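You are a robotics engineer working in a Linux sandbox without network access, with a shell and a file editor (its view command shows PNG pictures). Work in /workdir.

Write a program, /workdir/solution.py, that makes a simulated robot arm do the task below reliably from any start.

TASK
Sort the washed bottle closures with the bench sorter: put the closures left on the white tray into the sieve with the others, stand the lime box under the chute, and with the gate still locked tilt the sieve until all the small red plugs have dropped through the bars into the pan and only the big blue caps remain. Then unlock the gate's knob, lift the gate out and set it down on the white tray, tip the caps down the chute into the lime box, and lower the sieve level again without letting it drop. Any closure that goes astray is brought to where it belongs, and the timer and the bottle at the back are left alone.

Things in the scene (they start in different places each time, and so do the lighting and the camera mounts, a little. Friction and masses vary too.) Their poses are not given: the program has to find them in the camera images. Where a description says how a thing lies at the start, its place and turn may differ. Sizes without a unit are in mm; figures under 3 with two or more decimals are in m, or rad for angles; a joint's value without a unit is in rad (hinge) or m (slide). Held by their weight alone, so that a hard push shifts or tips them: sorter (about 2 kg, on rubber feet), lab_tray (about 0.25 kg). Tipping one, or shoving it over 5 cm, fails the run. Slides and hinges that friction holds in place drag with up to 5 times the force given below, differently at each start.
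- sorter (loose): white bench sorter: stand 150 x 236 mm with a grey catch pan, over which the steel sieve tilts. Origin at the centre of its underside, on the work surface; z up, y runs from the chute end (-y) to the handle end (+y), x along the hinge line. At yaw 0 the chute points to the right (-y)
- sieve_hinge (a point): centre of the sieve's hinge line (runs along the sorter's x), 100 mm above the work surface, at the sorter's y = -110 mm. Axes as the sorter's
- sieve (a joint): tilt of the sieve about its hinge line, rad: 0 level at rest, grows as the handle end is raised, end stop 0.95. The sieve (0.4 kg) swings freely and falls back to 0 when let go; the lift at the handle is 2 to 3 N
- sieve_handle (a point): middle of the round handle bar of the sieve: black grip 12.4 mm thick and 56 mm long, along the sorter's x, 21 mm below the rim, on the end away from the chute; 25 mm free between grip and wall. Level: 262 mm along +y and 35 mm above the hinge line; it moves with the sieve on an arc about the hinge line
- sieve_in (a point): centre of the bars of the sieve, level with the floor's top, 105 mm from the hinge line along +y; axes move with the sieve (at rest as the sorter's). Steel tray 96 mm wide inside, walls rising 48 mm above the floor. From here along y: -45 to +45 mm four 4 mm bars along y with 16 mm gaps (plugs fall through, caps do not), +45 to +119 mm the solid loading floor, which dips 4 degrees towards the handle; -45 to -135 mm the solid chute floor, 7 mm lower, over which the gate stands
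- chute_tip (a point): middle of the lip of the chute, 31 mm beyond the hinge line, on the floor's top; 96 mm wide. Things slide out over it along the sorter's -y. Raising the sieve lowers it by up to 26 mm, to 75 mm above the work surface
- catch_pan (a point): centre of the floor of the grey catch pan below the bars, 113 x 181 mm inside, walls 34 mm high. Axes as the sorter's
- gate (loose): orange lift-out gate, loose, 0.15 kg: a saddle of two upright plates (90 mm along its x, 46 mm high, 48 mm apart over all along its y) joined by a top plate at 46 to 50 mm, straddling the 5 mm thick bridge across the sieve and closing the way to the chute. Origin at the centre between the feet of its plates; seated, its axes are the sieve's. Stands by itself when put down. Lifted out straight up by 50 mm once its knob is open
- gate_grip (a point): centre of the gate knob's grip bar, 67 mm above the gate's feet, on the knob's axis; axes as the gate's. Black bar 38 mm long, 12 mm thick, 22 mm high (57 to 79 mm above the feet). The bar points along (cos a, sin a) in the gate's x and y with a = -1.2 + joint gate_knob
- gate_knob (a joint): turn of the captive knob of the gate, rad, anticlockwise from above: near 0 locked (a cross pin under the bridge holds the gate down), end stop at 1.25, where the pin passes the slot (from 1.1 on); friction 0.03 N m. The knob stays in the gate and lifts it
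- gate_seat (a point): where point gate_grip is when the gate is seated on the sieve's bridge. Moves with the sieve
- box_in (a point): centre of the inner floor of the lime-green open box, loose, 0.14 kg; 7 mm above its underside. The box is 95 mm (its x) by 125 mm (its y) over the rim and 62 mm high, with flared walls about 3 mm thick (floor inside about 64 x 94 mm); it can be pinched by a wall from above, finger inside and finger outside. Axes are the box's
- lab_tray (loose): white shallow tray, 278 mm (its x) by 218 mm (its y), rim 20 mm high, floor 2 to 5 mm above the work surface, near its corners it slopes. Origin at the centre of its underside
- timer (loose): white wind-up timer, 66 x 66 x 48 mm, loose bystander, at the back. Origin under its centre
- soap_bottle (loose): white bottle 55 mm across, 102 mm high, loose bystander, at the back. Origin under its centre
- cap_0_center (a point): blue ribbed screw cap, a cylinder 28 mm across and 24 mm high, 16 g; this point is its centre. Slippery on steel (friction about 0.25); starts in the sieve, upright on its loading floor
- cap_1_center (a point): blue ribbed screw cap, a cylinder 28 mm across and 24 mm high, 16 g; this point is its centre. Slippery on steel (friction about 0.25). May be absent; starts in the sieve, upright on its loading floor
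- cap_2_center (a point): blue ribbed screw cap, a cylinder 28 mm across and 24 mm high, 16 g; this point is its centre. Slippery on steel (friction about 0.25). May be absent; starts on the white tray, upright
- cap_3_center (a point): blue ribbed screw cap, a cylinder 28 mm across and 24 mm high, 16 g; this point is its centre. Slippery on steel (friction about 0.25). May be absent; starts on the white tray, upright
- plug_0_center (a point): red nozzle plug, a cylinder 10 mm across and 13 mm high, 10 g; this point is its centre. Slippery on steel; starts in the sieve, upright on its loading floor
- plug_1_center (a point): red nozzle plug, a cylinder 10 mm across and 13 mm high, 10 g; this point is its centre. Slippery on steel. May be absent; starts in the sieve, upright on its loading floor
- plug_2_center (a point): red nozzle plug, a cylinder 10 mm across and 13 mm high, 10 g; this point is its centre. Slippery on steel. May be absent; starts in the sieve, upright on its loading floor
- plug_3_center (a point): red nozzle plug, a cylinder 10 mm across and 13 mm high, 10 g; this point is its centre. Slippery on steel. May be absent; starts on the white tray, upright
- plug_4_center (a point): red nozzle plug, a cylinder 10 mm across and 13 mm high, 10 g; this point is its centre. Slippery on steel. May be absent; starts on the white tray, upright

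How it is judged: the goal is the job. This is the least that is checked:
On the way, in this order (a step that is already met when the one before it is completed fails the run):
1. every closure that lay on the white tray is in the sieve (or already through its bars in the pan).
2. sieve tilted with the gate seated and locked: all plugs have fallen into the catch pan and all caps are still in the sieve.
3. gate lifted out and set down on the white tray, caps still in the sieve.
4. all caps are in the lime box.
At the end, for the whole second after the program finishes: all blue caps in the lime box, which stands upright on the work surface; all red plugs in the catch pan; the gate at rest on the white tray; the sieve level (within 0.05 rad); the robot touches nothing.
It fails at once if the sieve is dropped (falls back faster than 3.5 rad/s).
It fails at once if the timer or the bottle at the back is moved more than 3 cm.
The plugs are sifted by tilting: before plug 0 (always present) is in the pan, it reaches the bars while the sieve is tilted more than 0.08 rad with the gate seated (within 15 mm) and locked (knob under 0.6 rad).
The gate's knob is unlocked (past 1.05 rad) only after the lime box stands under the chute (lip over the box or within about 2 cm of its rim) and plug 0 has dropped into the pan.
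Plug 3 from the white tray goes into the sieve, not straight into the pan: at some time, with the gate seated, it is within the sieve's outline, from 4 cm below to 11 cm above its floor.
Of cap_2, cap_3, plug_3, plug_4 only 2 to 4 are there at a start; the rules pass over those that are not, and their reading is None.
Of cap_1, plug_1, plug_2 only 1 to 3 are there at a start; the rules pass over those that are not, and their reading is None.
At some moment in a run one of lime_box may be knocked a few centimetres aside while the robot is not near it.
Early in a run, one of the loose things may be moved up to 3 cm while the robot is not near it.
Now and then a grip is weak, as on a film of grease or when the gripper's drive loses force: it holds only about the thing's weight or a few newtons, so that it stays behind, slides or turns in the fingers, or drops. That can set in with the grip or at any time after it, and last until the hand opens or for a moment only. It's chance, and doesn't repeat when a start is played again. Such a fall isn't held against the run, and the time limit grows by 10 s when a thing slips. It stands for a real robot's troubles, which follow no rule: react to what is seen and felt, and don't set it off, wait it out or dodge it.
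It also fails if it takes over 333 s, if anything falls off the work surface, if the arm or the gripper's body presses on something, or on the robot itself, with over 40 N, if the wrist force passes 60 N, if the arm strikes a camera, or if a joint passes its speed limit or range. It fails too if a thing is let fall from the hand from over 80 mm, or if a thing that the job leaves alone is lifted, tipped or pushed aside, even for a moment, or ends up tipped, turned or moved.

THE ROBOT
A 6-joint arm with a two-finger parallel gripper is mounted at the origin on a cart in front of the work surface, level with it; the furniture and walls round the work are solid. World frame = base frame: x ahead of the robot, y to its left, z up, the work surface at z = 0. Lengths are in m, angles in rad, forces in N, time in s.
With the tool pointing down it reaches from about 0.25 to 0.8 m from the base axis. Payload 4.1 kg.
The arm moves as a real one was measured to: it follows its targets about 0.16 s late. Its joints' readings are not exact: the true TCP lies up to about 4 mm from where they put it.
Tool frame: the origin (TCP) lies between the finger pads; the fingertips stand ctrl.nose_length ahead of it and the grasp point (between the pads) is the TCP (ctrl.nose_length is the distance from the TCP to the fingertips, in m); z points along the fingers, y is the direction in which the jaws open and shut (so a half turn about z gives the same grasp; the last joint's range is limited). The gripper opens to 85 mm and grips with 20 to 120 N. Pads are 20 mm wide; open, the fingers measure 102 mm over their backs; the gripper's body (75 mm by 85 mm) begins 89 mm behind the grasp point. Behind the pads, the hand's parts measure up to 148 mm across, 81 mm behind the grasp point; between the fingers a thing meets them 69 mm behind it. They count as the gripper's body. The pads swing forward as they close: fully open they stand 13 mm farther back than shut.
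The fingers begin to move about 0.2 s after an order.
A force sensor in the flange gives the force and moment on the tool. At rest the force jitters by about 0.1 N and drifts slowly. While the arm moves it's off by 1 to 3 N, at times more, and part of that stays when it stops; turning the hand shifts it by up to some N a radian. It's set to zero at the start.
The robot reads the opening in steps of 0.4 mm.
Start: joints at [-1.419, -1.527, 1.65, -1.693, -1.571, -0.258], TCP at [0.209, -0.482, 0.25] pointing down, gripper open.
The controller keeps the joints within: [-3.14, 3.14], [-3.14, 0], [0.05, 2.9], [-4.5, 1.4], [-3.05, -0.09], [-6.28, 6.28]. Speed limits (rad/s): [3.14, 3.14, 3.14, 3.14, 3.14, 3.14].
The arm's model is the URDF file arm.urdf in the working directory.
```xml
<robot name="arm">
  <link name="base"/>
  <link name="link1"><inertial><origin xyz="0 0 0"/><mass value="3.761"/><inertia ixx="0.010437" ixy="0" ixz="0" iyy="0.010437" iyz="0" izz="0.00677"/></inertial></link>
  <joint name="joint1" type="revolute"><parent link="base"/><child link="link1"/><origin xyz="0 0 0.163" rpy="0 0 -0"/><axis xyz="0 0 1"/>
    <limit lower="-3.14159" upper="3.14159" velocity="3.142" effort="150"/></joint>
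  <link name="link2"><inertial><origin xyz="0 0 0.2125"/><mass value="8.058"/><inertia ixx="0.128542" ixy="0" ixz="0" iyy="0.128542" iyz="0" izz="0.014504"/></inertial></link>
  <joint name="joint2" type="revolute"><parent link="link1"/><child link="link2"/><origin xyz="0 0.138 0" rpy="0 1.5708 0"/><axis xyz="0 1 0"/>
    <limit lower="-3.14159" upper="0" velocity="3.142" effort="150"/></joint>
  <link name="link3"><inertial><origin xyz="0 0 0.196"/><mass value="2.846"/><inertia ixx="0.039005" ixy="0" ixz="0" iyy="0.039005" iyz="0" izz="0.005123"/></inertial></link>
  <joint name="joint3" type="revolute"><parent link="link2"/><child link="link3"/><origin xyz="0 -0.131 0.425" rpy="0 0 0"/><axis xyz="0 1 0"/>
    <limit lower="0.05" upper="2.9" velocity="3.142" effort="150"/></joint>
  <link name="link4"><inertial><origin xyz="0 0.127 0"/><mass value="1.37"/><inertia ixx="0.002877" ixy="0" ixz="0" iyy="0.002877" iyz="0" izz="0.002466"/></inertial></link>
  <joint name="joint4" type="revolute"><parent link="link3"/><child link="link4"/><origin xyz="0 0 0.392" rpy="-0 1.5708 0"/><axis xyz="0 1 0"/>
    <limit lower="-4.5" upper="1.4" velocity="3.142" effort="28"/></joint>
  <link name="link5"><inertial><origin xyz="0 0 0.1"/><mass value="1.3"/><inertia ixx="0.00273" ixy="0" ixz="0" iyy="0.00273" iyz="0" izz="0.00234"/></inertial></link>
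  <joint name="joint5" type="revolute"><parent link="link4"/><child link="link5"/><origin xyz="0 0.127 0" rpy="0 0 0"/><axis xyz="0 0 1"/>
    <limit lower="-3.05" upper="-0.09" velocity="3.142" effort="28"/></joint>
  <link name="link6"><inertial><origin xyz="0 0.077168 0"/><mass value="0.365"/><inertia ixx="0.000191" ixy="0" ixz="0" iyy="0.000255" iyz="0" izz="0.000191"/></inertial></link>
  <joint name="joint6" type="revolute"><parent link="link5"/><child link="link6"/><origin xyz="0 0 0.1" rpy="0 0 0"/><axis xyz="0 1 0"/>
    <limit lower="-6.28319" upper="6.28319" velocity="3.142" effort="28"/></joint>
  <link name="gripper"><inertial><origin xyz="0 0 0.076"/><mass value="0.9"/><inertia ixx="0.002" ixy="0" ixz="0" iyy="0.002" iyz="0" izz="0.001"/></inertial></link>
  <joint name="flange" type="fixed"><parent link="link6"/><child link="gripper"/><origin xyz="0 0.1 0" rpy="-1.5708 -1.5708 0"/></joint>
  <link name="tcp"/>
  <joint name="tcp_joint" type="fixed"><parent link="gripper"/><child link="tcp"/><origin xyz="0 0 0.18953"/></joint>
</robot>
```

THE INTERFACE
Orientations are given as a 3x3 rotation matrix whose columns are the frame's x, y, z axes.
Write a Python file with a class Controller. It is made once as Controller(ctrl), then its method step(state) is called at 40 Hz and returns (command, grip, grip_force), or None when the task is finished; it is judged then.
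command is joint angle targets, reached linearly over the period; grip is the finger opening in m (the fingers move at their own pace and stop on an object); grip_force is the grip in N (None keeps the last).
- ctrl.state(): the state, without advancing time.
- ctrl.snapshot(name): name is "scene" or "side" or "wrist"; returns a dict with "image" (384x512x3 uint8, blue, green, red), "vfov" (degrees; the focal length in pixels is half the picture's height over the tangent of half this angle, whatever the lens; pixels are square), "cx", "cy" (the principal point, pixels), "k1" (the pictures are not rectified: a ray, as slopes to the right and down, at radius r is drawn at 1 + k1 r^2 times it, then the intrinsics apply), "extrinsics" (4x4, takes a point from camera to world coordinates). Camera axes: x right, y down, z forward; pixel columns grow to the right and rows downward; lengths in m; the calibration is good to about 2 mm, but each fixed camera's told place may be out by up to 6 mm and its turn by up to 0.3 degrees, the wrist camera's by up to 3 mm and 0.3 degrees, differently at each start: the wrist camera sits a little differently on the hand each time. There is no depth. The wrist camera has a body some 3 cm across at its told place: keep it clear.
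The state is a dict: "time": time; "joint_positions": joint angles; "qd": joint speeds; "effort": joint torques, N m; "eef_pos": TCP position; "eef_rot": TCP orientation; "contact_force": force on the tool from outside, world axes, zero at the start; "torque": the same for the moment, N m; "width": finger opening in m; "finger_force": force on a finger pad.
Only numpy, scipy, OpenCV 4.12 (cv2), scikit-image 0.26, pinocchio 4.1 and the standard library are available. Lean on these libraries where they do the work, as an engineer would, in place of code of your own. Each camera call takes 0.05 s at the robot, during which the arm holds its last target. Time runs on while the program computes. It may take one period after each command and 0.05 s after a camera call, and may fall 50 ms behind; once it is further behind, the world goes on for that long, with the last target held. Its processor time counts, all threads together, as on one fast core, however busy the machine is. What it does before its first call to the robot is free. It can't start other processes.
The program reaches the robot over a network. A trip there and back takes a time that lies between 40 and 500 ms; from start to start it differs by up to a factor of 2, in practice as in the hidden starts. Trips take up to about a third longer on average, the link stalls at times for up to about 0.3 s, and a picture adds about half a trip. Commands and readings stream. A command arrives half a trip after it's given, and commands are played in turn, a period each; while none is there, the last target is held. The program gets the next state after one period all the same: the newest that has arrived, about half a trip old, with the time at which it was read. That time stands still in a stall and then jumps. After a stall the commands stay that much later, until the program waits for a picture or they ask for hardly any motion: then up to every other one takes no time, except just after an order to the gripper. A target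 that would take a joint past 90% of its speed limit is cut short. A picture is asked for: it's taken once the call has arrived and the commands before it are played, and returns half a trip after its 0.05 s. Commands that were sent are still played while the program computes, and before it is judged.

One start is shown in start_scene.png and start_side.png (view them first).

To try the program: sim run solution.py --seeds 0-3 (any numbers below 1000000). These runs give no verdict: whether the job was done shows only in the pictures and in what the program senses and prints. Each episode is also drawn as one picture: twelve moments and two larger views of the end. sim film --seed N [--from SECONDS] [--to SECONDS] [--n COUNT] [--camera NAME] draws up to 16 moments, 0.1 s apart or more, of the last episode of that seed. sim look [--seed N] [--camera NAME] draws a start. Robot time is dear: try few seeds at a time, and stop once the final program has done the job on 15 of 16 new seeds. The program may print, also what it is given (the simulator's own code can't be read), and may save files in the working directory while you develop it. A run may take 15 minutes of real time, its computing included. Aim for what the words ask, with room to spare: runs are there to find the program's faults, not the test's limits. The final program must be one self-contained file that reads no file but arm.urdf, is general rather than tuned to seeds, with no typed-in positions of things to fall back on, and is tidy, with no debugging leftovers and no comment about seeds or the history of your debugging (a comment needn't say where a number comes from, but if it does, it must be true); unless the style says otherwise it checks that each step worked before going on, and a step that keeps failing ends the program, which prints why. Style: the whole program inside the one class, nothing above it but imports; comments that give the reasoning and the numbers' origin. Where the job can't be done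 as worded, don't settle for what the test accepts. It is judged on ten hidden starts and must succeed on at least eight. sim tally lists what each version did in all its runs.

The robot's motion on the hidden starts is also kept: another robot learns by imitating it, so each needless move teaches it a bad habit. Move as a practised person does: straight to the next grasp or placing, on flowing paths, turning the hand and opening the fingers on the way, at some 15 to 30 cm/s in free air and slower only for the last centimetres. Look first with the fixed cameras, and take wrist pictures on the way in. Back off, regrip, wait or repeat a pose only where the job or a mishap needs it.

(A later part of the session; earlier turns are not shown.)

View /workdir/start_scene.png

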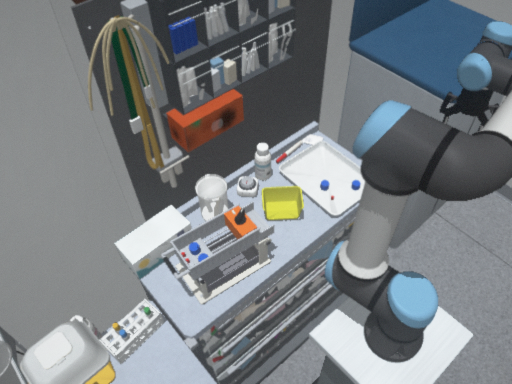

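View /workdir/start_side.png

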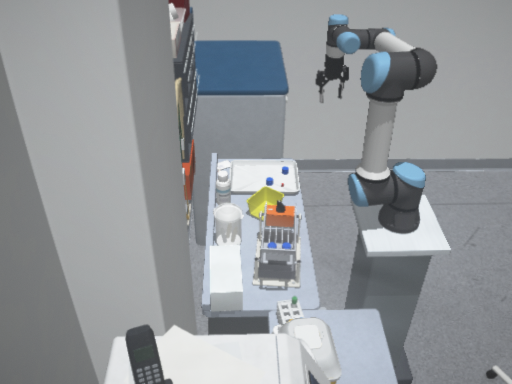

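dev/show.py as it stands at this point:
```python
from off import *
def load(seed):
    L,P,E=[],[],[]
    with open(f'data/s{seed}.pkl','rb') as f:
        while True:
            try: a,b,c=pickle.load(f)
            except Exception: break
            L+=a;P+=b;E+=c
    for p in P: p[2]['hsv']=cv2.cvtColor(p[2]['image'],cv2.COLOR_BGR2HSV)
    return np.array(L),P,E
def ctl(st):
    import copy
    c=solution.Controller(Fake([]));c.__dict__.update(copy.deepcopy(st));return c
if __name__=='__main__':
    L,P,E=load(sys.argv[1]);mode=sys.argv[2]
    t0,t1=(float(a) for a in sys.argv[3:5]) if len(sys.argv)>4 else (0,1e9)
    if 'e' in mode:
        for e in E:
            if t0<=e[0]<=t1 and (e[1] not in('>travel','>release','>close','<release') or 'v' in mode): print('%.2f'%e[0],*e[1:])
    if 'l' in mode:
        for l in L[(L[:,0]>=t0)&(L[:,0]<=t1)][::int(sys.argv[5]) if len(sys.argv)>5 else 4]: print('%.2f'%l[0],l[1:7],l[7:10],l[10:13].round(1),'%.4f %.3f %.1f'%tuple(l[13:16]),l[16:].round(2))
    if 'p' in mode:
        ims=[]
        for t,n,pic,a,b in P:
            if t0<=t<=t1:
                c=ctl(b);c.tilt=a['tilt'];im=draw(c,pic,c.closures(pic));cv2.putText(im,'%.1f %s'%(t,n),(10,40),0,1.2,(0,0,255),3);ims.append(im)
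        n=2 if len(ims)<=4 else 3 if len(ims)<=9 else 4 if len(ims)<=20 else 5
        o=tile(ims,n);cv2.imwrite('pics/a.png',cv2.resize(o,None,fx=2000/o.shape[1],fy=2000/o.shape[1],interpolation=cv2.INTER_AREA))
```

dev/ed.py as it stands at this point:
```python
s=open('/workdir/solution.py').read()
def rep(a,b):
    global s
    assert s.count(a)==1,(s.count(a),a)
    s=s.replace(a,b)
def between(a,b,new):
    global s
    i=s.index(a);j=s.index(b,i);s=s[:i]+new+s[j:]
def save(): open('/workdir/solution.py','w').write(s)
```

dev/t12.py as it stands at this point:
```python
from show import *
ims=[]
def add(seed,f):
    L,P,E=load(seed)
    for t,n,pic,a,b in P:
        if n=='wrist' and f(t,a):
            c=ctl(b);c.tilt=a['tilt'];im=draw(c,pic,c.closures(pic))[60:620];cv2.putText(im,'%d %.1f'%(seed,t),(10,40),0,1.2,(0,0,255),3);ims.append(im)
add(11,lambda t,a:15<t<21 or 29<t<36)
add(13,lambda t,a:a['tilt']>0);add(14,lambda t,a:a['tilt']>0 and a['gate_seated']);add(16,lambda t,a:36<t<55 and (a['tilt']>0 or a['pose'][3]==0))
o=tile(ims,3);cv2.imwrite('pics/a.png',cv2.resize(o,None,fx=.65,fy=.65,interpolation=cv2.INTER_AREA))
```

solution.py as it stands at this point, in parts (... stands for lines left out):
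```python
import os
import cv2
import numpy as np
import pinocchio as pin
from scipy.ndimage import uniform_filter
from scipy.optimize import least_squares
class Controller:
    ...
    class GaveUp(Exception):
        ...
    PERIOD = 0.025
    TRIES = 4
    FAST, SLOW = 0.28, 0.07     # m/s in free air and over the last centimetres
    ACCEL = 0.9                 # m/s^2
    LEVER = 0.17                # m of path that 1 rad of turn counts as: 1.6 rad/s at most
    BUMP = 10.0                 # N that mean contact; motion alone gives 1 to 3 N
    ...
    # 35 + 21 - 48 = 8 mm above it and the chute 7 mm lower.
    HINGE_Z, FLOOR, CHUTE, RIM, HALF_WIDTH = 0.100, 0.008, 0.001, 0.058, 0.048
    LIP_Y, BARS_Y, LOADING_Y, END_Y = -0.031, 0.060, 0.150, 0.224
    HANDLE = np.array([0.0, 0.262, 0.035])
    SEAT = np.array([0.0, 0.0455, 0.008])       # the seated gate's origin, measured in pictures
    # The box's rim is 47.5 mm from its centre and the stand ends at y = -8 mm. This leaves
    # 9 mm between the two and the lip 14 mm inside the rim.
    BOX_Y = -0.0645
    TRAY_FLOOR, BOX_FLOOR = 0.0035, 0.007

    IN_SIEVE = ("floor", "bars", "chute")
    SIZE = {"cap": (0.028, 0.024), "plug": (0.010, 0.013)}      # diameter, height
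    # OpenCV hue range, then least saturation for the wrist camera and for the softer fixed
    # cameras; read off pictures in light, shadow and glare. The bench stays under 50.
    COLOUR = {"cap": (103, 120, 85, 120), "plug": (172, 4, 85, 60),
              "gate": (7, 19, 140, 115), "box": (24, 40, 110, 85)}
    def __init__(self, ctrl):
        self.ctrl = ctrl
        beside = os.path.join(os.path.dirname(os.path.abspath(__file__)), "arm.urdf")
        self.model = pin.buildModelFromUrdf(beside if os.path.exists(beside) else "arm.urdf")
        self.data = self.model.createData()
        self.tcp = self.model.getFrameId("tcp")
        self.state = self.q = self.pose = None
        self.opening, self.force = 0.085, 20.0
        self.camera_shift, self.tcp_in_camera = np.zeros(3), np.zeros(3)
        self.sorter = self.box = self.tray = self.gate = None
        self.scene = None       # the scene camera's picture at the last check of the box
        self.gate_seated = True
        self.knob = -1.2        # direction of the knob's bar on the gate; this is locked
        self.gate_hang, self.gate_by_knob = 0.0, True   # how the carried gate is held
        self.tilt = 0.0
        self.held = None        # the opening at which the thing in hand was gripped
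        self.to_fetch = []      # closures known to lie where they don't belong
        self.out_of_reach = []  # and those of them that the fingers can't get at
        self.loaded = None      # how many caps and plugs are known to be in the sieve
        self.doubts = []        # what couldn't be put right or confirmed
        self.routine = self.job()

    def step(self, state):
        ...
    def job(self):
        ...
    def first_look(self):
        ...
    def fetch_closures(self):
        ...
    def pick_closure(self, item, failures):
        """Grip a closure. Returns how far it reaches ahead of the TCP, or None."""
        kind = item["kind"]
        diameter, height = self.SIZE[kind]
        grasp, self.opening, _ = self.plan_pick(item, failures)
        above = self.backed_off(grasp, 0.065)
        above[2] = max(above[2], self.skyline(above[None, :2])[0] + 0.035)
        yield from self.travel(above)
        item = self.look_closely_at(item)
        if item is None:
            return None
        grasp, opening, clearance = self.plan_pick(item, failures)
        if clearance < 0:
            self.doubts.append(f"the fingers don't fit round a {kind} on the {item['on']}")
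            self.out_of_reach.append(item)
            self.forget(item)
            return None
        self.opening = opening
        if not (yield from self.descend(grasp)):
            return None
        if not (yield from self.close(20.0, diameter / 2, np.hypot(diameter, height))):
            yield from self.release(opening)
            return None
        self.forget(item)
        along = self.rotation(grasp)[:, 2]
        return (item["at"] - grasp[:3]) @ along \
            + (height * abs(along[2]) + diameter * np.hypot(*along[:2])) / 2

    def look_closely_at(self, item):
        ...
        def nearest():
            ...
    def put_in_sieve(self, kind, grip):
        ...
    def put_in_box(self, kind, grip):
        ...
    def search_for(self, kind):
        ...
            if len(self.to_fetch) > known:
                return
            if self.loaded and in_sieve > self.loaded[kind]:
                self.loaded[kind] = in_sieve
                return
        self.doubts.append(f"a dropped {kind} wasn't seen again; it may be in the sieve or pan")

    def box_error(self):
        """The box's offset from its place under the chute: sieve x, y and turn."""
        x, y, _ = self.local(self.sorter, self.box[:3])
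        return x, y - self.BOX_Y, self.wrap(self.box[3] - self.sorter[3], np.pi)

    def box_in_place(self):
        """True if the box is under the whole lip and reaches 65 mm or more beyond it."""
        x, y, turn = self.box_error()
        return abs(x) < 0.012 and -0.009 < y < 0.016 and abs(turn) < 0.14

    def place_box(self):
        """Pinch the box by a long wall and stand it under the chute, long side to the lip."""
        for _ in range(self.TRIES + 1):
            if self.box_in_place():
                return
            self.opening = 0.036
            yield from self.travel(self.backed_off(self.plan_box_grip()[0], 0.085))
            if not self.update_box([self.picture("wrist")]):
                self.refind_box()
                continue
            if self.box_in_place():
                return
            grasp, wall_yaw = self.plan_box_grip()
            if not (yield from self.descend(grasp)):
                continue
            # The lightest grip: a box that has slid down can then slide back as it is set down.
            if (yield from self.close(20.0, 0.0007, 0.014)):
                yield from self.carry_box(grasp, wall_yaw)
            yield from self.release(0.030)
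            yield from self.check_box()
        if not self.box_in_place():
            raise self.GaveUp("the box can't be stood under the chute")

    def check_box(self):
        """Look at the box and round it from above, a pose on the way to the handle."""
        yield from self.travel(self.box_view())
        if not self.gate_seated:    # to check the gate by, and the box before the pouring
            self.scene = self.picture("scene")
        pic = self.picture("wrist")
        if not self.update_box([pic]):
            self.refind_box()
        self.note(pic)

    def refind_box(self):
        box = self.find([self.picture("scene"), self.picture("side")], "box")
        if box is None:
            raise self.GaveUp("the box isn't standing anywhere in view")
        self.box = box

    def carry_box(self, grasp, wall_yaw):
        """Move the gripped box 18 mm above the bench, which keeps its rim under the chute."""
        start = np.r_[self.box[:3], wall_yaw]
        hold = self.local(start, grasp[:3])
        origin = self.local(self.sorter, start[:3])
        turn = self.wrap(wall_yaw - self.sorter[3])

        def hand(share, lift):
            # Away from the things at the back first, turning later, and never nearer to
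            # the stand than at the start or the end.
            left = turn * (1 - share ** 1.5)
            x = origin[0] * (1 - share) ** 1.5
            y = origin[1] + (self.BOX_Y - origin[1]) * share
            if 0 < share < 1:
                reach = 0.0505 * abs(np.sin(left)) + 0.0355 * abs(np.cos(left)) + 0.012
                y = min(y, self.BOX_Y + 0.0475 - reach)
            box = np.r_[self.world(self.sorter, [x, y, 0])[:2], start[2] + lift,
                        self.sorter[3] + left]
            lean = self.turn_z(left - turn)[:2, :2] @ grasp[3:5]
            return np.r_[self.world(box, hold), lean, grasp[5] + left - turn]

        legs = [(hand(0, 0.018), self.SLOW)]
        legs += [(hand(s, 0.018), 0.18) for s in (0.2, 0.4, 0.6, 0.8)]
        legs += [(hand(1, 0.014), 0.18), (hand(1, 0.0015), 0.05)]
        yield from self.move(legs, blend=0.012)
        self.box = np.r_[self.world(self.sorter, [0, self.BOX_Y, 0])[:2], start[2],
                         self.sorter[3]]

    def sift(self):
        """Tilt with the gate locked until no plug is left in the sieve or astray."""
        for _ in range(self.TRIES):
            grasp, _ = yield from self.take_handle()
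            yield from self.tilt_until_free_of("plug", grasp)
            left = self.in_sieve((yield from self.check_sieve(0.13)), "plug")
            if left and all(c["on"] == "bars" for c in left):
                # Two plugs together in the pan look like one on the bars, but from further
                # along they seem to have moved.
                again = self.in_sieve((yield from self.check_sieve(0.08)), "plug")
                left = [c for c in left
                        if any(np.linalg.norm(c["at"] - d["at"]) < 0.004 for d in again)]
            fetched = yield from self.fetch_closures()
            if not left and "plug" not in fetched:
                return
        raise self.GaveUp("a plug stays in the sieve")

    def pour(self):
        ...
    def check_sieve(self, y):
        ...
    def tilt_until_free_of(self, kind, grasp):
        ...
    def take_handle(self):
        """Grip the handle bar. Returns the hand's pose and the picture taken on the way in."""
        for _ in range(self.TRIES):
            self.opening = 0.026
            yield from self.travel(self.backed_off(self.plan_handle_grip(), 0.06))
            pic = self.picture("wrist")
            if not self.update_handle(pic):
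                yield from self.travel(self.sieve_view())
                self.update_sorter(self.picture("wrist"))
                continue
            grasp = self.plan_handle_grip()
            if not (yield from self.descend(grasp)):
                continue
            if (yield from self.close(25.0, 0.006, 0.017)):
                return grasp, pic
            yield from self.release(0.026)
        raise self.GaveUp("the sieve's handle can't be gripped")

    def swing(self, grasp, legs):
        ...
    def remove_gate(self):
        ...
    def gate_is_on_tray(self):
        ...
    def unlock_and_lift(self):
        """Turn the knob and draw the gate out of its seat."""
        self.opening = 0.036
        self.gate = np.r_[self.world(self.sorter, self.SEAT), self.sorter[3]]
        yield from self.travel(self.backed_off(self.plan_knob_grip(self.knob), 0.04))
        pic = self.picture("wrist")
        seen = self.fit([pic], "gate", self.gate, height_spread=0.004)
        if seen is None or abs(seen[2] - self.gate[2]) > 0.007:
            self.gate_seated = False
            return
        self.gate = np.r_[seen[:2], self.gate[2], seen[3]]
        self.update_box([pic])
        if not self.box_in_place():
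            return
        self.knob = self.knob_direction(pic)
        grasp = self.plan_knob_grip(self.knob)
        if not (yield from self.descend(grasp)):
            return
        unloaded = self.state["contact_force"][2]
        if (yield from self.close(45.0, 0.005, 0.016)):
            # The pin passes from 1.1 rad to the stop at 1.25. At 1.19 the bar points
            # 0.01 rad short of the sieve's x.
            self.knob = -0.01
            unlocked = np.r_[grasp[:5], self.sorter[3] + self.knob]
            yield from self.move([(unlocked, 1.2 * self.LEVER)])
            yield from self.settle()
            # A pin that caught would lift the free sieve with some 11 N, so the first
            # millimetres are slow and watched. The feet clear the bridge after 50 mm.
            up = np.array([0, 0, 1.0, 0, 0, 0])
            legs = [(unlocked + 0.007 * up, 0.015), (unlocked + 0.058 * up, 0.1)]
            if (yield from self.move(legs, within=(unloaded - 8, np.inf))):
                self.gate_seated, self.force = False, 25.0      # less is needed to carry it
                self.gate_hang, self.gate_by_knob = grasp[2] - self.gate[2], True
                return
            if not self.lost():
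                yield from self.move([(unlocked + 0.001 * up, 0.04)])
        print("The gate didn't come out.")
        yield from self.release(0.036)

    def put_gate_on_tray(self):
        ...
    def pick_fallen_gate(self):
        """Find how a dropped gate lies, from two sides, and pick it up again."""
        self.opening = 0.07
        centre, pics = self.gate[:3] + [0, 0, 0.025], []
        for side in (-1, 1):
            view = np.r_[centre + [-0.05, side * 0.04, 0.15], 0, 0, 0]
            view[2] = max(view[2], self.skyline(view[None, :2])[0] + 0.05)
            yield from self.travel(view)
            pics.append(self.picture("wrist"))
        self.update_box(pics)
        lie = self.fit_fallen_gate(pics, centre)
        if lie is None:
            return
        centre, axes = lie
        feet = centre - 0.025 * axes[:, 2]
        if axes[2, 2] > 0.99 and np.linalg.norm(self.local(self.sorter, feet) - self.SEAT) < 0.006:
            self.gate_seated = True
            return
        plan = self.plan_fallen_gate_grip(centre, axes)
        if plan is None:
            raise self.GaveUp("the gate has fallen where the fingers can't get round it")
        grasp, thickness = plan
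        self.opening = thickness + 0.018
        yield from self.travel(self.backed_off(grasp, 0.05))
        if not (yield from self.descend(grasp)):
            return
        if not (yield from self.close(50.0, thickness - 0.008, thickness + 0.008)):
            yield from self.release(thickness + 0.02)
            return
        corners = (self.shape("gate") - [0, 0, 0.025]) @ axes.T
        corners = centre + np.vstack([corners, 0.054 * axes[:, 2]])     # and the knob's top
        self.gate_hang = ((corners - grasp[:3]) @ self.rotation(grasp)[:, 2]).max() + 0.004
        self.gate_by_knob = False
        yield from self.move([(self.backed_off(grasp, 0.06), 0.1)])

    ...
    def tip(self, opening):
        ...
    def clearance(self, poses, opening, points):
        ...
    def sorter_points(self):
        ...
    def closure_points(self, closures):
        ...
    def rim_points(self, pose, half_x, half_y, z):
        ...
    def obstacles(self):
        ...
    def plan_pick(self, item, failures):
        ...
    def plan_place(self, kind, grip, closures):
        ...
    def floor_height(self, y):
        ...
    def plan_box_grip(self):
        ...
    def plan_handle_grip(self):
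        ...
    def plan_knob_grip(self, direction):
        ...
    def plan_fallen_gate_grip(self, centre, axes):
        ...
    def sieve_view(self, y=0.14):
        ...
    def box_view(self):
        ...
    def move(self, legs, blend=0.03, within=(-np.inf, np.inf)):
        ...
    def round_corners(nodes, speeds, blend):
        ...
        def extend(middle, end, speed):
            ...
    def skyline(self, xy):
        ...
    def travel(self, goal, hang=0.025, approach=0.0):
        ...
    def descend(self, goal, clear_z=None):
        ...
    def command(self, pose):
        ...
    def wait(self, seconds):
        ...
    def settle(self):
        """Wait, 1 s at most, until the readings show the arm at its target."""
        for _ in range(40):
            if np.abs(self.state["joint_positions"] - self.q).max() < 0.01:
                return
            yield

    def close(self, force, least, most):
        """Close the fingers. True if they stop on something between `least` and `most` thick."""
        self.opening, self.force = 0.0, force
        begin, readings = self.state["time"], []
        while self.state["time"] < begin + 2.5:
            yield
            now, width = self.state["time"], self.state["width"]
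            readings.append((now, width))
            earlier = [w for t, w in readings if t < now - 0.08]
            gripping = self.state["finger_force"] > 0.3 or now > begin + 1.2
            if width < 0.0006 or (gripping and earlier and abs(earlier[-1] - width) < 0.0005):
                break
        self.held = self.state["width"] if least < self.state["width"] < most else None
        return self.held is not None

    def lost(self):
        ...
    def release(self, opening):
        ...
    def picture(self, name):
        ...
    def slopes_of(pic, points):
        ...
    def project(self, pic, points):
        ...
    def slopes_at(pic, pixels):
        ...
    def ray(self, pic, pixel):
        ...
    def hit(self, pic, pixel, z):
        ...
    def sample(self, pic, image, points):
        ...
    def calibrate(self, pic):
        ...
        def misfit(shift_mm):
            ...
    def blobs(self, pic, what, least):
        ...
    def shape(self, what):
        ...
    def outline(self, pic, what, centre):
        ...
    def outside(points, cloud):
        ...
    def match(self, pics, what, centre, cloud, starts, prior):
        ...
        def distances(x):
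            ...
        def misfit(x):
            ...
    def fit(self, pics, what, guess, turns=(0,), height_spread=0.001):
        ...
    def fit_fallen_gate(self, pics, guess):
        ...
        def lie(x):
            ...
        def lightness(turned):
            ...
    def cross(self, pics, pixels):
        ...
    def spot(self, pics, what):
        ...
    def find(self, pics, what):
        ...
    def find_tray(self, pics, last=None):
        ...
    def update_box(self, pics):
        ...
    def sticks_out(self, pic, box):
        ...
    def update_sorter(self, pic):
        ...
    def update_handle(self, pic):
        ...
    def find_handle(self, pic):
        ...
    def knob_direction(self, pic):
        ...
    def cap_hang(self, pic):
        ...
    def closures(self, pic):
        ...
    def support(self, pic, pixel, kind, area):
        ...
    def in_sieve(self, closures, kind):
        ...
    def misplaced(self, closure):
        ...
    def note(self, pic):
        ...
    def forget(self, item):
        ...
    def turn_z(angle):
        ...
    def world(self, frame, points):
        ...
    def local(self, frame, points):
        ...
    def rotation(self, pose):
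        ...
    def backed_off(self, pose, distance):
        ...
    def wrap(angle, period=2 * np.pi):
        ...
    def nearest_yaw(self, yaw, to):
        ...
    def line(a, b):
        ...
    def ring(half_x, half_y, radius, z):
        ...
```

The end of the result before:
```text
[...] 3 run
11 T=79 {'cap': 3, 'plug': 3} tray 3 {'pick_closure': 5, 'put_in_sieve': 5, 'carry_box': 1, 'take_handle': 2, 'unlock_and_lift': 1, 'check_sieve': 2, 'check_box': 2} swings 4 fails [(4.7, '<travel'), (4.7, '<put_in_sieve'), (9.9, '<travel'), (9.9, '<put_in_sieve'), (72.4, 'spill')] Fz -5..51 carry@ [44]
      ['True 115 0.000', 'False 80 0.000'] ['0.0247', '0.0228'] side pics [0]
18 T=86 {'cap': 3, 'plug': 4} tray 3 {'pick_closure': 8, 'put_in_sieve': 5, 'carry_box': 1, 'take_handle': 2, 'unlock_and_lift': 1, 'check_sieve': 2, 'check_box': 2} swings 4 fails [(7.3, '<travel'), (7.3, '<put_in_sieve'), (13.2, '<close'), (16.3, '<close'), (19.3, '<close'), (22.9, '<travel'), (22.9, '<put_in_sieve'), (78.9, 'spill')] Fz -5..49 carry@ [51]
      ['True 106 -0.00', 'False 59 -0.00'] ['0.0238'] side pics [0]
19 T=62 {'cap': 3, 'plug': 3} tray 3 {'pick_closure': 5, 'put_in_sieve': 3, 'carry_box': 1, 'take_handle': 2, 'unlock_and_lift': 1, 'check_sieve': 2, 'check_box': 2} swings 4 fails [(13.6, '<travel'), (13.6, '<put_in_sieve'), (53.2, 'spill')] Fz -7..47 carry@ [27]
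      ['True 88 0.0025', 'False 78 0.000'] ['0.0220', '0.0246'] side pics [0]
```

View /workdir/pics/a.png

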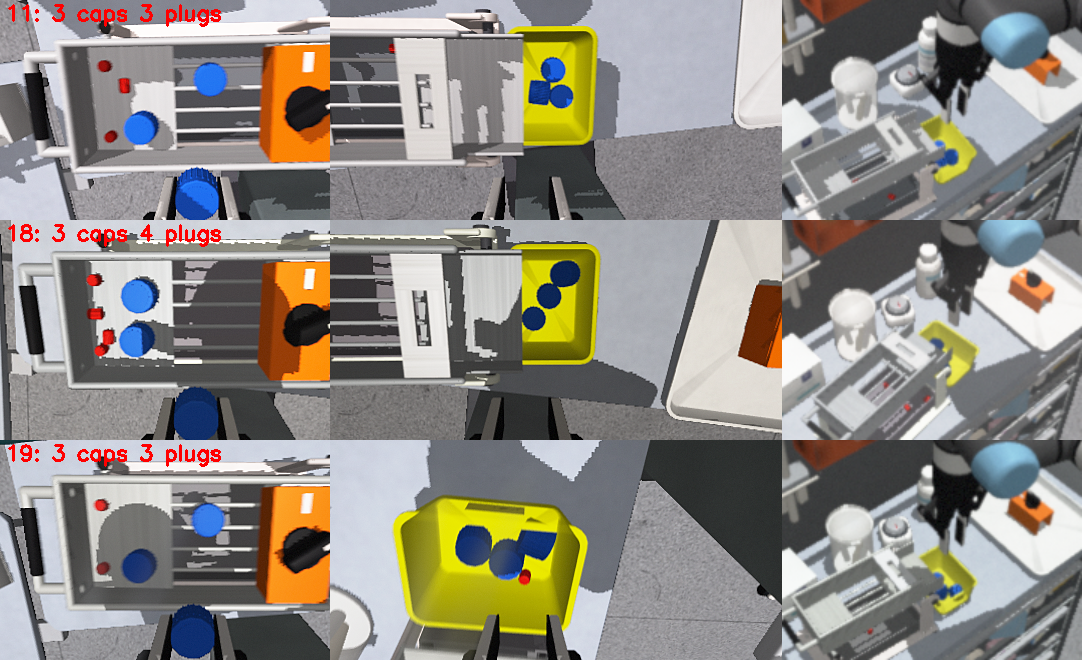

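```bash
cd /workdir; python dev/show.py 18 e 7 25 | cut -c1-140 | grep -v -e '<travel True' -e '<descend True'; python dev/show.py 19 e 13 20 | cut -c1-140; cat > dev/t12.py <<'E'
from show import *
ims=[]
def add(seed,f):
    L,P,E=load(seed)
    for t,n,pic,a,b in P:
        if n=='wrist' and f(t,a):
            c=ctl(b);c.tilt=a['tilt'];im=draw(c,pic,c.closures(pic))[60:620];cv2.putText(im,'%d %.1f'%(seed,t),(10,40),0,1.2,(0,0,255),3);ims.append(im)
            print(seed,t,[(s['kind'],s['on'],c.local(c.box,s['at']),s['at']) for s in c.closures(pic) if c.misplaced(s) and s['kind']=='plug'])
add(18,lambda t,a:9<t<25);add(19,lambda t,a:14<t<19)
o=tile(ims,3);cv2.imwrite('pics/a.png',cv2.resize(o,None,fx=.65,fy=.65,interpolation=cv2.INTER_AREA))
E
python dev/t12.py
```

View /workdir/pics/a.png

```text
7.30 <travel False w=0.0004
7.30 <put_in_sieve False w=0.0004
7.30 >search_for ('plug',)
10.27 <search_for None w=0.0598
10.27 >pick_closure ({'kind': 'plug', 'on': 'bench', 'at': array([0.4063, 0.03  , 0.0065]), 'seen_from': array([ 0.5532, -0.0166,  0.4383])}
11.56 >descend (array([ 0.4029,  0.03  ,  0.023 ,  0.175 , -0.3031,  0.5236]),)
13.25 <close False w=0.0301
13.28 <pick_closure None w=0.0301
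13.28 >pick_closure ({'kind': 'plug', 'on': 'bench', 'at': array([0.4033, 0.0302, 0.0065]), 'seen_from': array([0.4138, 0.0257, 0.3701])}, 2
14.41 >descend (array([ 0.4006,  0.029 ,  0.023 ,  0.175 , -0.3031,  0.5236]),)
16.27 <close False w=0.0301
16.29 <pick_closure None w=0.0301
16.29 >pick_closure ({'kind': 'plug', 'on': 'bench', 'at': array([0.401 , 0.0292, 0.0065]), 'seen_from': array([0.4024, 0.0293, 0.3656])}, 3
17.38 >descend (array([ 0.3987,  0.0282,  0.023 ,  0.175 , -0.3031,  0.5236]),)
19.27 <close False w=0.0301
19.30 <pick_closure None w=0.0293
19.30 >pick_closure ({'kind': 'plug', 'on': 'bench', 'at': array([0.3991, 0.0285, 0.0065]), 'seen_from': array([0.4001, 0.0284, 0.3656])}, 4
20.41 >descend (array([ 0.397 ,  0.0273,  0.023 ,  0.2475, -0.2475,  0.7854]),)
22.42 <close True w=0.0102
22.42 <pick_closure 0.023502815410430283 w=0.0102
22.42 >put_in_sieve ('plug', np.float64(0.023502815410430283))
22.91 <travel False w=0.0004
22.91 <put_in_sieve False w=0.0004
22.91 >search_for ('plug',)
23.43 <search_for None w=0.0121
23.43 >pick_closure ({'kind': 'plug', 'on': 'bench', 'at': array([0.3948, 0.0245, 0.0065]), 'seen_from': array([0.3981, 0.0286, 0.2883])}, 5
24.82 >descend (array([ 0.3948,  0.0251,  0.023 ,  0.175 , -0.3031,  0.5236]),)
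13.59 <travel False w=0.0004
13.59 <put_in_sieve False w=0.0004
13.59 >search_for ('plug',)
14.08 <search_for None w=0.0070
14.08 >pick_closure ({'kind': 'plug', 'on': 'box', 'at': array([ 0.4978, -0.0014,  0.0135]), 'seen_from': array([0.5132, 0.1405, 0.3989])}, 
15.96 <travel True w=0.0301
15.96 <pick_closure None w=0.0301
15.96 >pick_closure ({'kind': 'cap', 'on': 'tray', 'at': array([ 0.4563, -0.3205,  0.0155]), 'seen_from': array([ 0.5455, -0.2141,  0.2648])
18.18 <travel True w=0.0481
18.18 >descend (array([ 0.4577, -0.3215,  0.0281, -0.    ,  0.    ,  0.    ]),)
19.11 <descend True w=0.0481
19.71 <close True w=0.0262
19.71 <pick_closure 0.02458934256055363 w=0.0262
19.71 >put_in_sieve ('cap', np.float64(0.02458934256055363))
18 10.2667 [('plug', 'bench', array([-0.0805, -0.0808,  0.0066]), array([0.4063, 0.03  , 0.0065])), ('plug', 'tray', array([ 0.1789, -0.0837,  0.0101]), array([ 0.4618, -0.2234,  0.01  ]))]
18 11.5583 [('plug', 'tray', array([ 0.1768, -0.0849,  0.0107]), array([ 0.46  , -0.2217,  0.01  ])), ('plug', 'bench', array([-0.0813, -0.081 ,  0.0072]), array([0.4033, 0.0302, 0.0065]))]
18 14.4083 [('plug', 'tray', array([ 0.1772, -0.084 ,  0.0107]), array([ 0.4595, -0.2221,  0.01  ])), ('plug', 'bench', array([-0.0808, -0.0838,  0.0072]), array([0.401 , 0.0292, 0.0065]))]
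18 17.3833 [('plug', 'tray', array([ 0.177 , -0.0845,  0.0107]), array([ 0.4594, -0.2221,  0.01  ])), ('plug', 'bench', array([-0.0807, -0.0857,  0.0072]), array([0.3991, 0.0285, 0.0065]))]
18 20.4083 [('plug', 'tray', array([ 0.177 , -0.0844,  0.0107]), array([ 0.4595, -0.2221,  0.01  ])), ('plug', 'bench', array([-0.0804, -0.0876,  0.0072]), array([0.3973, 0.0277, 0.0065]))]
18 23.4333 [('plug', 'bench', array([-0.0774, -0.0899,  0.0067]), array([0.3948, 0.0245, 0.0065]))]
18 24.8167 [('plug', 'tray', array([ 0.163 , -0.1355,  0.0103]), array([ 0.4591, -0.2225,  0.01  ])), ('plug', 'bench', array([-0.0929, -0.1314,  0.0068]), array([0.3952, 0.0253, 0.0065]))]
19 14.0833 [('plug', 'box', array([-0.0081,  0.0186,  0.0138]), array([ 0.4978, -0.0014,  0.0135]))]
19 15.9583 [('plug', 'box', array([-0.0085,  0.0233,  0.0148]), array([0.5034, 0.0015, 0.0135]))]
19 18.1833 []
```

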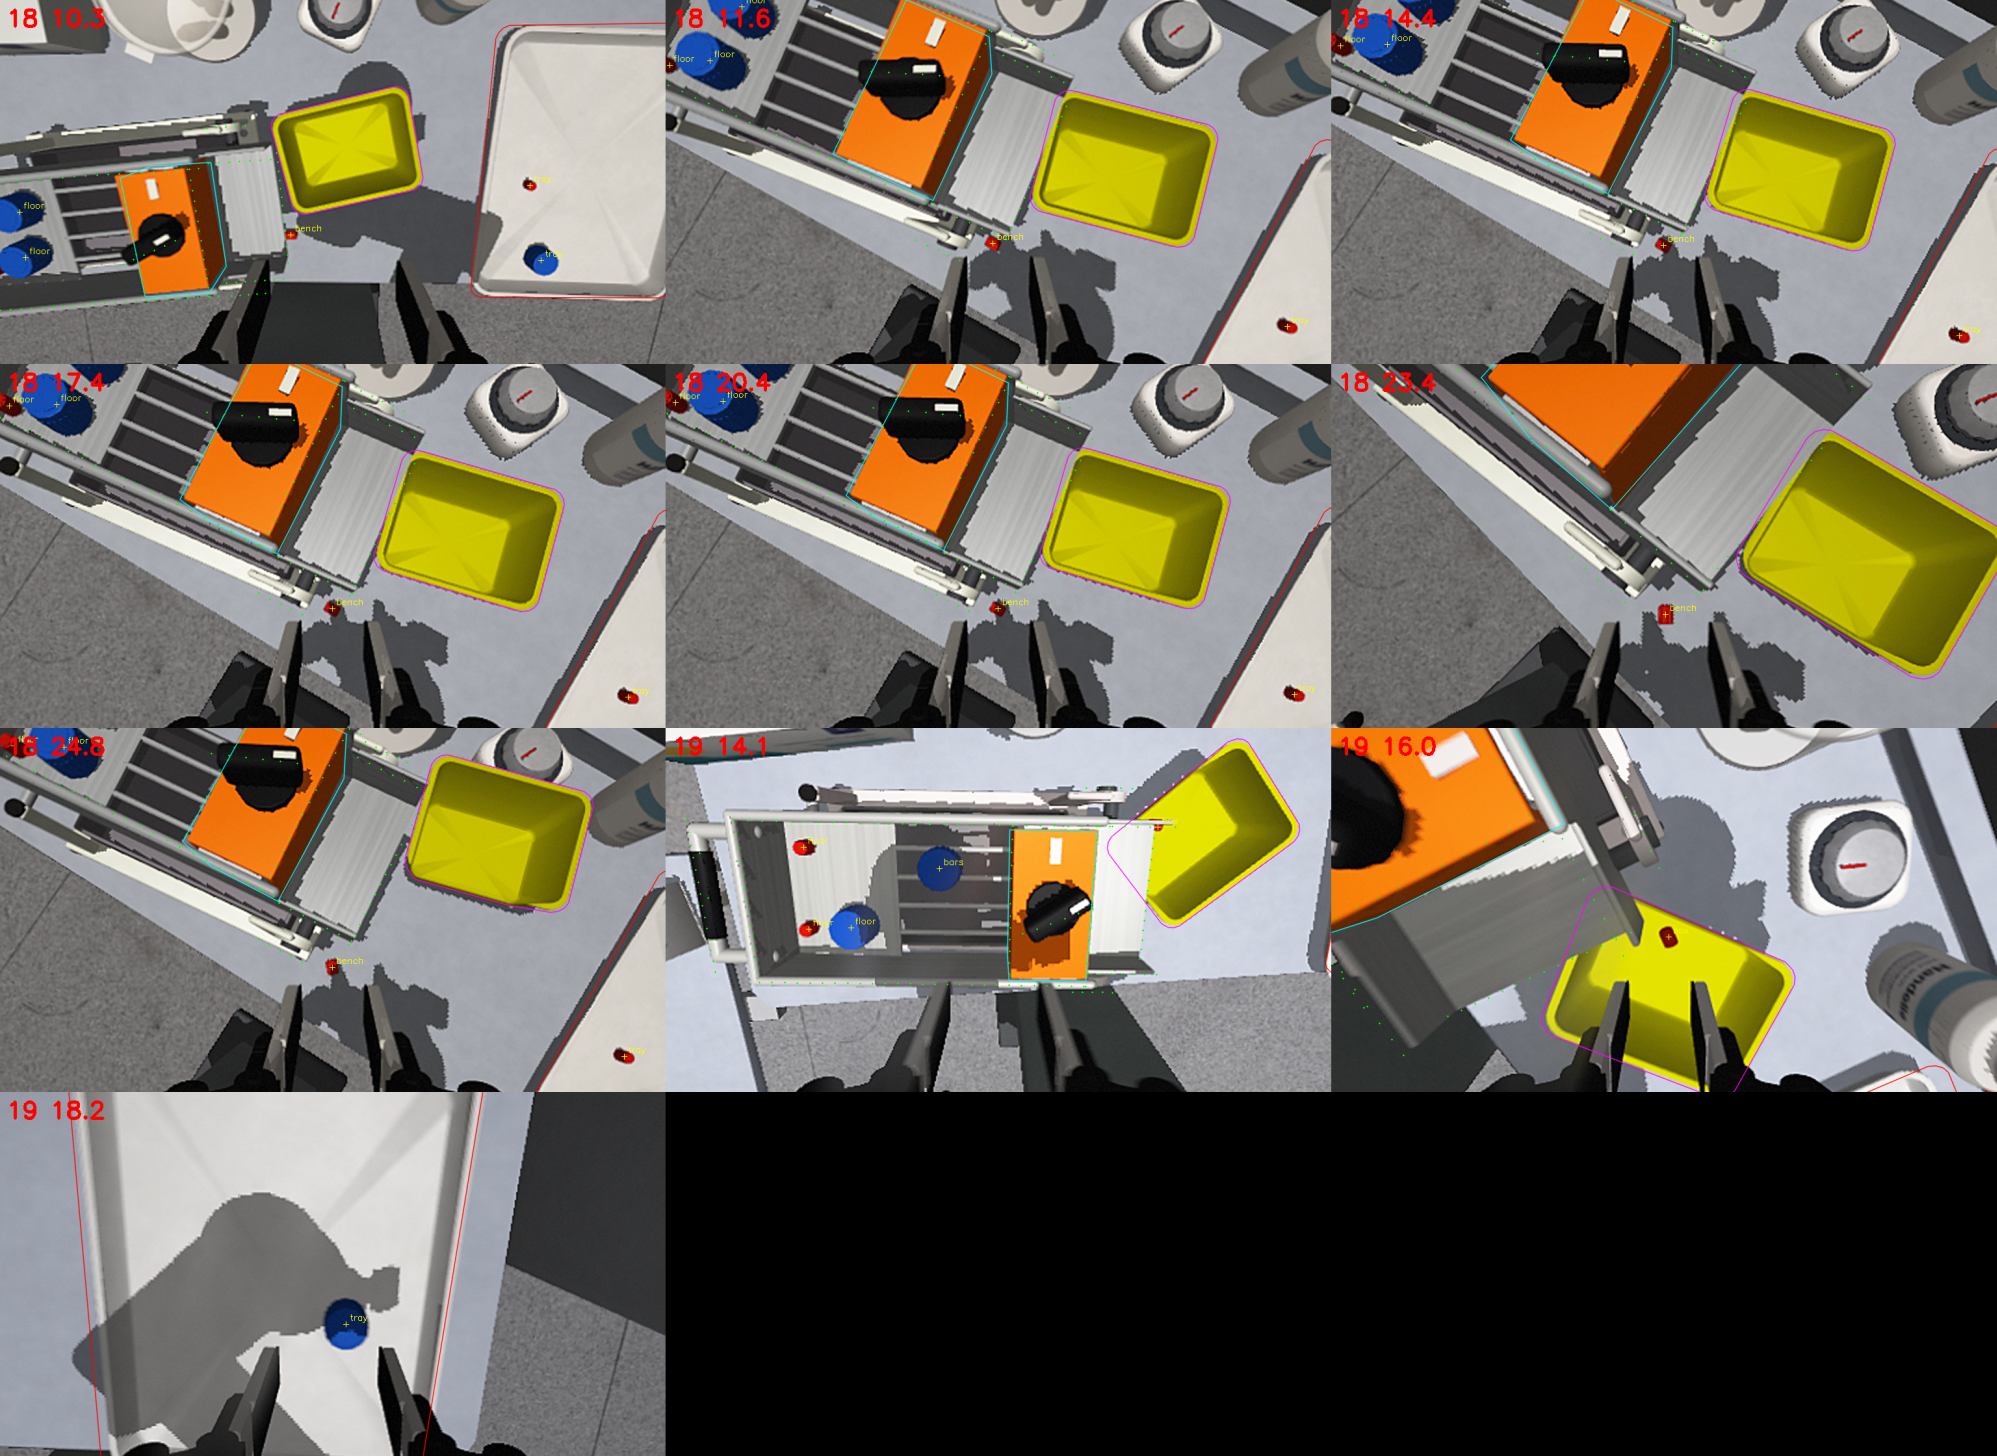

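```bash
cd /workdir; python dev/show.py 18 l 12.7 13.9 3 | cut -c1-200; cat > dev/e8.py <<'E'
from ed import *
rep('''        above = self.backed_off(grasp, 0.065)
        above[2] = max(above[2], self.skyline(above[None, :2])[0] + 0.035)
        yield from self.travel(above)
''','''        clear_z = max(grasp[2] + 0.035, self.skyline(grasp[None, :2])[0] + 0.02)
        yield from self.travel(self.backed_off(grasp, clear_z - grasp[2] + 0.03))
''')
rep('''        if clearance < 0:
''','''        if clearance < 0 and item["on"] == "box" and not self.box_in_place(self.BOX_CLEAR_Y):
            self.forget(item)       # it is seen again when the box has been drawn clear
            yield from self.place_box(self.BOX_CLEAR_Y)
            return None
        if clearance < 0:
''')
rep('''        self.opening = opening
        if not (yield from self.descend(grasp)):
            return None
        if not (yield from self.close(20.0, diameter''','''        self.opening = opening
        if not (yield from self.descend(grasp, clear_z)):
            return None
        if not (yield from self.close(20.0, diameter''')
rep('''    BOX_Y = -0.0645
''','''    BOX_Y = -0.0645
    BOX_CLEAR_Y = -0.110    # far enough from the chute for the hand to reach into the box
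''')
between('    def box_error','    def place_box','''    def box_in_place(self, goal_y=BOX_Y):
        """True if the box stands square to the sieve at `goal_y`. At BOX_Y it is then under
        the whole lip and reaches 65 mm or more beyond it."""
        x, y, _ = self.local(self.sorter, self.box[:3])
        turn = self.wrap(self.box[3] - self.sorter[3], np.pi)
        return abs(x) < 0.012 and -0.009 < y - goal_y < 0.016 and abs(turn) < 0.14

''')
i=s.index('    def place_box');j=s.index('    def check_box')
t=s[i:j].replace('def place_box(self)','def place_box(self, goal_y=BOX_Y)').replace('box_in_place()','box_in_place(goal_y)').replace('carry_box(grasp, wall_yaw)','carry_box(grasp, wall_yaw, goal_y)')
between('    def place_box','    def check_box',t)
rep('def carry_box(self, grasp, wall_yaw):','def carry_box(self, grasp, wall_yaw, goal_y):')
rep('(self.BOX_Y - origin[1]) * share','(goal_y - origin[1]) * share')
rep('''        self.box = np.r_[self.world(self.sorter, [0, self.BOX_Y, 0])[:2], start[2],
                         self.sorter[3]]''','''        self.box = np.r_[self.world(self.sorter, [0, goal_y, 0])[:2], start[2], self.sorter[3]]''')
rep('''        for _ in range(self.TRIES):
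            grasp, _ = yield from self.take_handle()''','''        for _ in range(self.TRIES):
            yield from self.place_box()
            grasp, _ = yield from self.take_handle()''')
rep('''        begin, readings = self.state["time"], []''','''        begin, open_width, readings = self.state["time"], self.state["width"], []''')
rep('''            gripping = self.state["finger_force"] > 0.3 or now > begin + 1.2
''','''            gripping = now > begin + 1.2 \\
                or self.state["finger_force"] > 0.3 and width < open_width - 0.003
''')
rep('''                self.gate_seated, self.force = False, 25.0      # less is needed to carry it
''','''                self.gate_seated, self.force = False, self.GRIP
''')
rep('''            # The lightest grip: a box that has slid down can then slide back as it is set down.
''','')
rep('''    def close(self, force, least, most):''','''    def close(self, least, most, force=GRIP):''')
rep('self.close(20.0, 0.0007','self.close(0.0007');rep('self.close(20.0, diameter','self.close(diameter')
rep('self.close(25.0, 0.006','self.close(0.006');rep('self.close(50.0, thickness','self.close(thickness')
rep('self.close(45.0, 0.005, 0.016)):','self.close(0.005, 0.016, force=45.0)):     # firm, so that the knob keeps up')
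rep('self.opening, self.force = 0.085, 20.0','self.opening, self.force = 0.085, self.GRIP')
rep('''    BUMP = ''','''    # Things are carried with the lightest grip. One that has slid down the pads then slides
    # back as it is set down, at a measured 49 N, under the wrist's limit of 60 N.
    GRIP = 20.0
    BUMP = ''')
rep('''"""Close the fingers. True if they stop on something between `least` and `most` thick."""''','''"""Close the fingers. True if they stop at a reading between `least` and `most`.
        The pads give, so that things read 2 to 3 mm thinner than they are."""''')
save()
E
python dev/e8.py; cat > dev/t14.py <<'E'
from show import *
L,P,E=load(19);p=[p for p in P if 15<p[0]<17][0];c=ctl(p[4]);c.note(p[2])
it=[s for s in c.closures(p[2]) if s['on']=='box'][0];print(c.plan_pick(it,1))
c.box=np.r_[c.world(c.sorter,[0,-.11,0])[:2],0,c.sorter[3]]
for k,r,h in(('plug',.005,.0135),('cap',.014,.019)):
  for y in (-1,-.6,0,.6,1):
    print(k,[round(c.plan_pick(dict(it,kind=k,at=c.world(c.box,[x*(.047-r),y*(.032-r),h])),1)[2]*1e3,1) for x in(0,.6,1)])
E
python dev/t14.py
```

```text
12.70 [ 0.3999  0.0282  0.0325  0.175  -0.3031  0.5236] [0.3912 0.0217 0.0965] [ 1.8 -2.9 -0.1] 0.0301 0.030 0.0 [-0.31  0.49  0.07]
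12.74 [ 0.4015  0.0292  0.0273  0.175  -0.3031  0.5236] [0.3917 0.0221 0.0874] [ 1.2 -3.5 -1.6] 0.0301 0.030 0.0 [-0.33  0.47  0.06]
12.86 [ 0.4027  0.0298  0.0237  0.175  -0.3031  0.5236] [0.3937 0.0237 0.0631] [ 3.2 -4.8 -0.9] 0.0301 0.030 0.0 [-0.34  0.54  0.07]
12.93 [ 0.4029  0.03    0.023   0.175  -0.3031  0.5236] [0.3959 0.0252 0.0502] [ 1.1 -2.6 -1.4] 0.0301 0.000 0.0 [-0.33  0.51  0.06]
13.01 [ 0.4029  0.03    0.023   0.175  -0.3031  0.5236] [0.3981 0.0268 0.0402] [ 1.6 -3.6  0. ] 0.0301 0.000 0.0 [-0.32  0.5   0.06]
13.08 [ 0.4029  0.03    0.023   0.175  -0.3031  0.5236] [0.4    0.0281 0.0328] [ 2.  -3.   0.1] 0.0301 0.000 0.0 [-0.31  0.5   0.08]
13.14 [ 0.4029  0.03    0.023   0.175  -0.3031  0.5236] [0.4012 0.0289 0.0286] [ 1.8 -3.2 -0.8] 0.0301 0.000 0.0 [-0.32  0.47  0.06]
13.22 [ 0.4029  0.03    0.023   0.175  -0.3031  0.5236] [0.4021 0.0295 0.0253] [ 2.4 -3.1 -0.8] 0.0301 0.000 0.0 [-0.32  0.48  0.08]
13.25 [ 0.4029  0.03    0.023   0.175  -0.3031  0.5236] [0.4023 0.0297 0.0245] [ 1.5 -3.8  2.2] 0.0301 0.030 1.1 [-0.35  0.54  0.08]
13.36 [ 0.4021  0.0295  0.0255  0.175  -0.3031  0.5236] [0.4029 0.0298 0.0236] [ 1.9 -3.3 -0. ] 0.0254 0.030 0.1 [-0.33  0.48  0.08]
13.45 [ 0.3999  0.0282  0.0325  0.175  -0.3031  0.5236] [0.4028 0.03   0.0232] [ 0.5 -2.8  3.9] 0.0117 0.030 19.4 [-0.06  0.48  0.15]
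13.53 [ 0.3962  0.0261  0.0442  0.175  -0.3031  0.5236] [0.403  0.03   0.0232] [ 0.2 -3.   3.9] 0.0113 0.030 19.5 [-0.03  0.58  0.18]
13.60 [ 0.3922  0.0238  0.057   0.175  -0.3031  0.5236] [0.403  0.03   0.0232] [ 0.8 -3.   3.9] 0.0113 0.030 19.5 [-0.04  0.47  0.15]
13.68 [ 0.3887  0.0218  0.0717  0.175  -0.3031  0.5236] [0.4027 0.0298 0.0236] [ 1.8 -2.8 -0.9] 0.0113 0.030 19.5 [-0.32  0.49  0.08]
13.70 [ 0.3861  0.0203  0.0887  0.175  -0.3031  0.5236] [0.4025 0.0298 0.0239] [ 1.7 -3.1 -1.1] 0.0113 0.030 19.5 [-0.31  0.5   0.08]
13.70 [ 0.385   0.0197  0.1082  0.175  -0.3031  0.5236] [0.4025 0.0298 0.0239] [ 1.7 -3.1 -1.1] 0.0113 0.030 19.5 [-0.31  0.5   0.08]
13.90 [ 0.385   0.0197  0.1292  0.175  -0.3031  0.5236] [0.3973 0.0267 0.0406] [ 2.7 -2.4 -0.3] 0.0301 0.030 0.0 [-0.34  0.5   0.07]
(array([ 0.5031,  0.0012,  0.03  ,  0.2475, -0.2475,  0.7854]), 0.03, np.float64(-0.0021207655261995546))
plug [np.float64(0.5), np.float64(1.0), np.float64(-5.7)]
plug [np.float64(8.7), np.float64(3.1), np.float64(-2.0)]
plug [np.float64(8.4), np.float64(3.2), np.float64(0.5)]
plug [np.float64(8.7), np.float64(3.3), np.float64(-1.9)]
plug [np.float64(0.5), np.float64(0.7), np.float64(-5.7)]
cap [np.float64(7.9), np.float64(0.2), np.float64(-2.5)]
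cap [np.float64(9.1), np.float64(0.6), np.float64(-2.5)]
cap [np.float64(9.4), np.float64(1.9), np.float64(2.7)]
cap [np.float64(9.1), np.float64(0.8), np.float64(-1.7)]
cap [np.float64(7.9), np.float64(0.9), np.float64(-3.5)]
```

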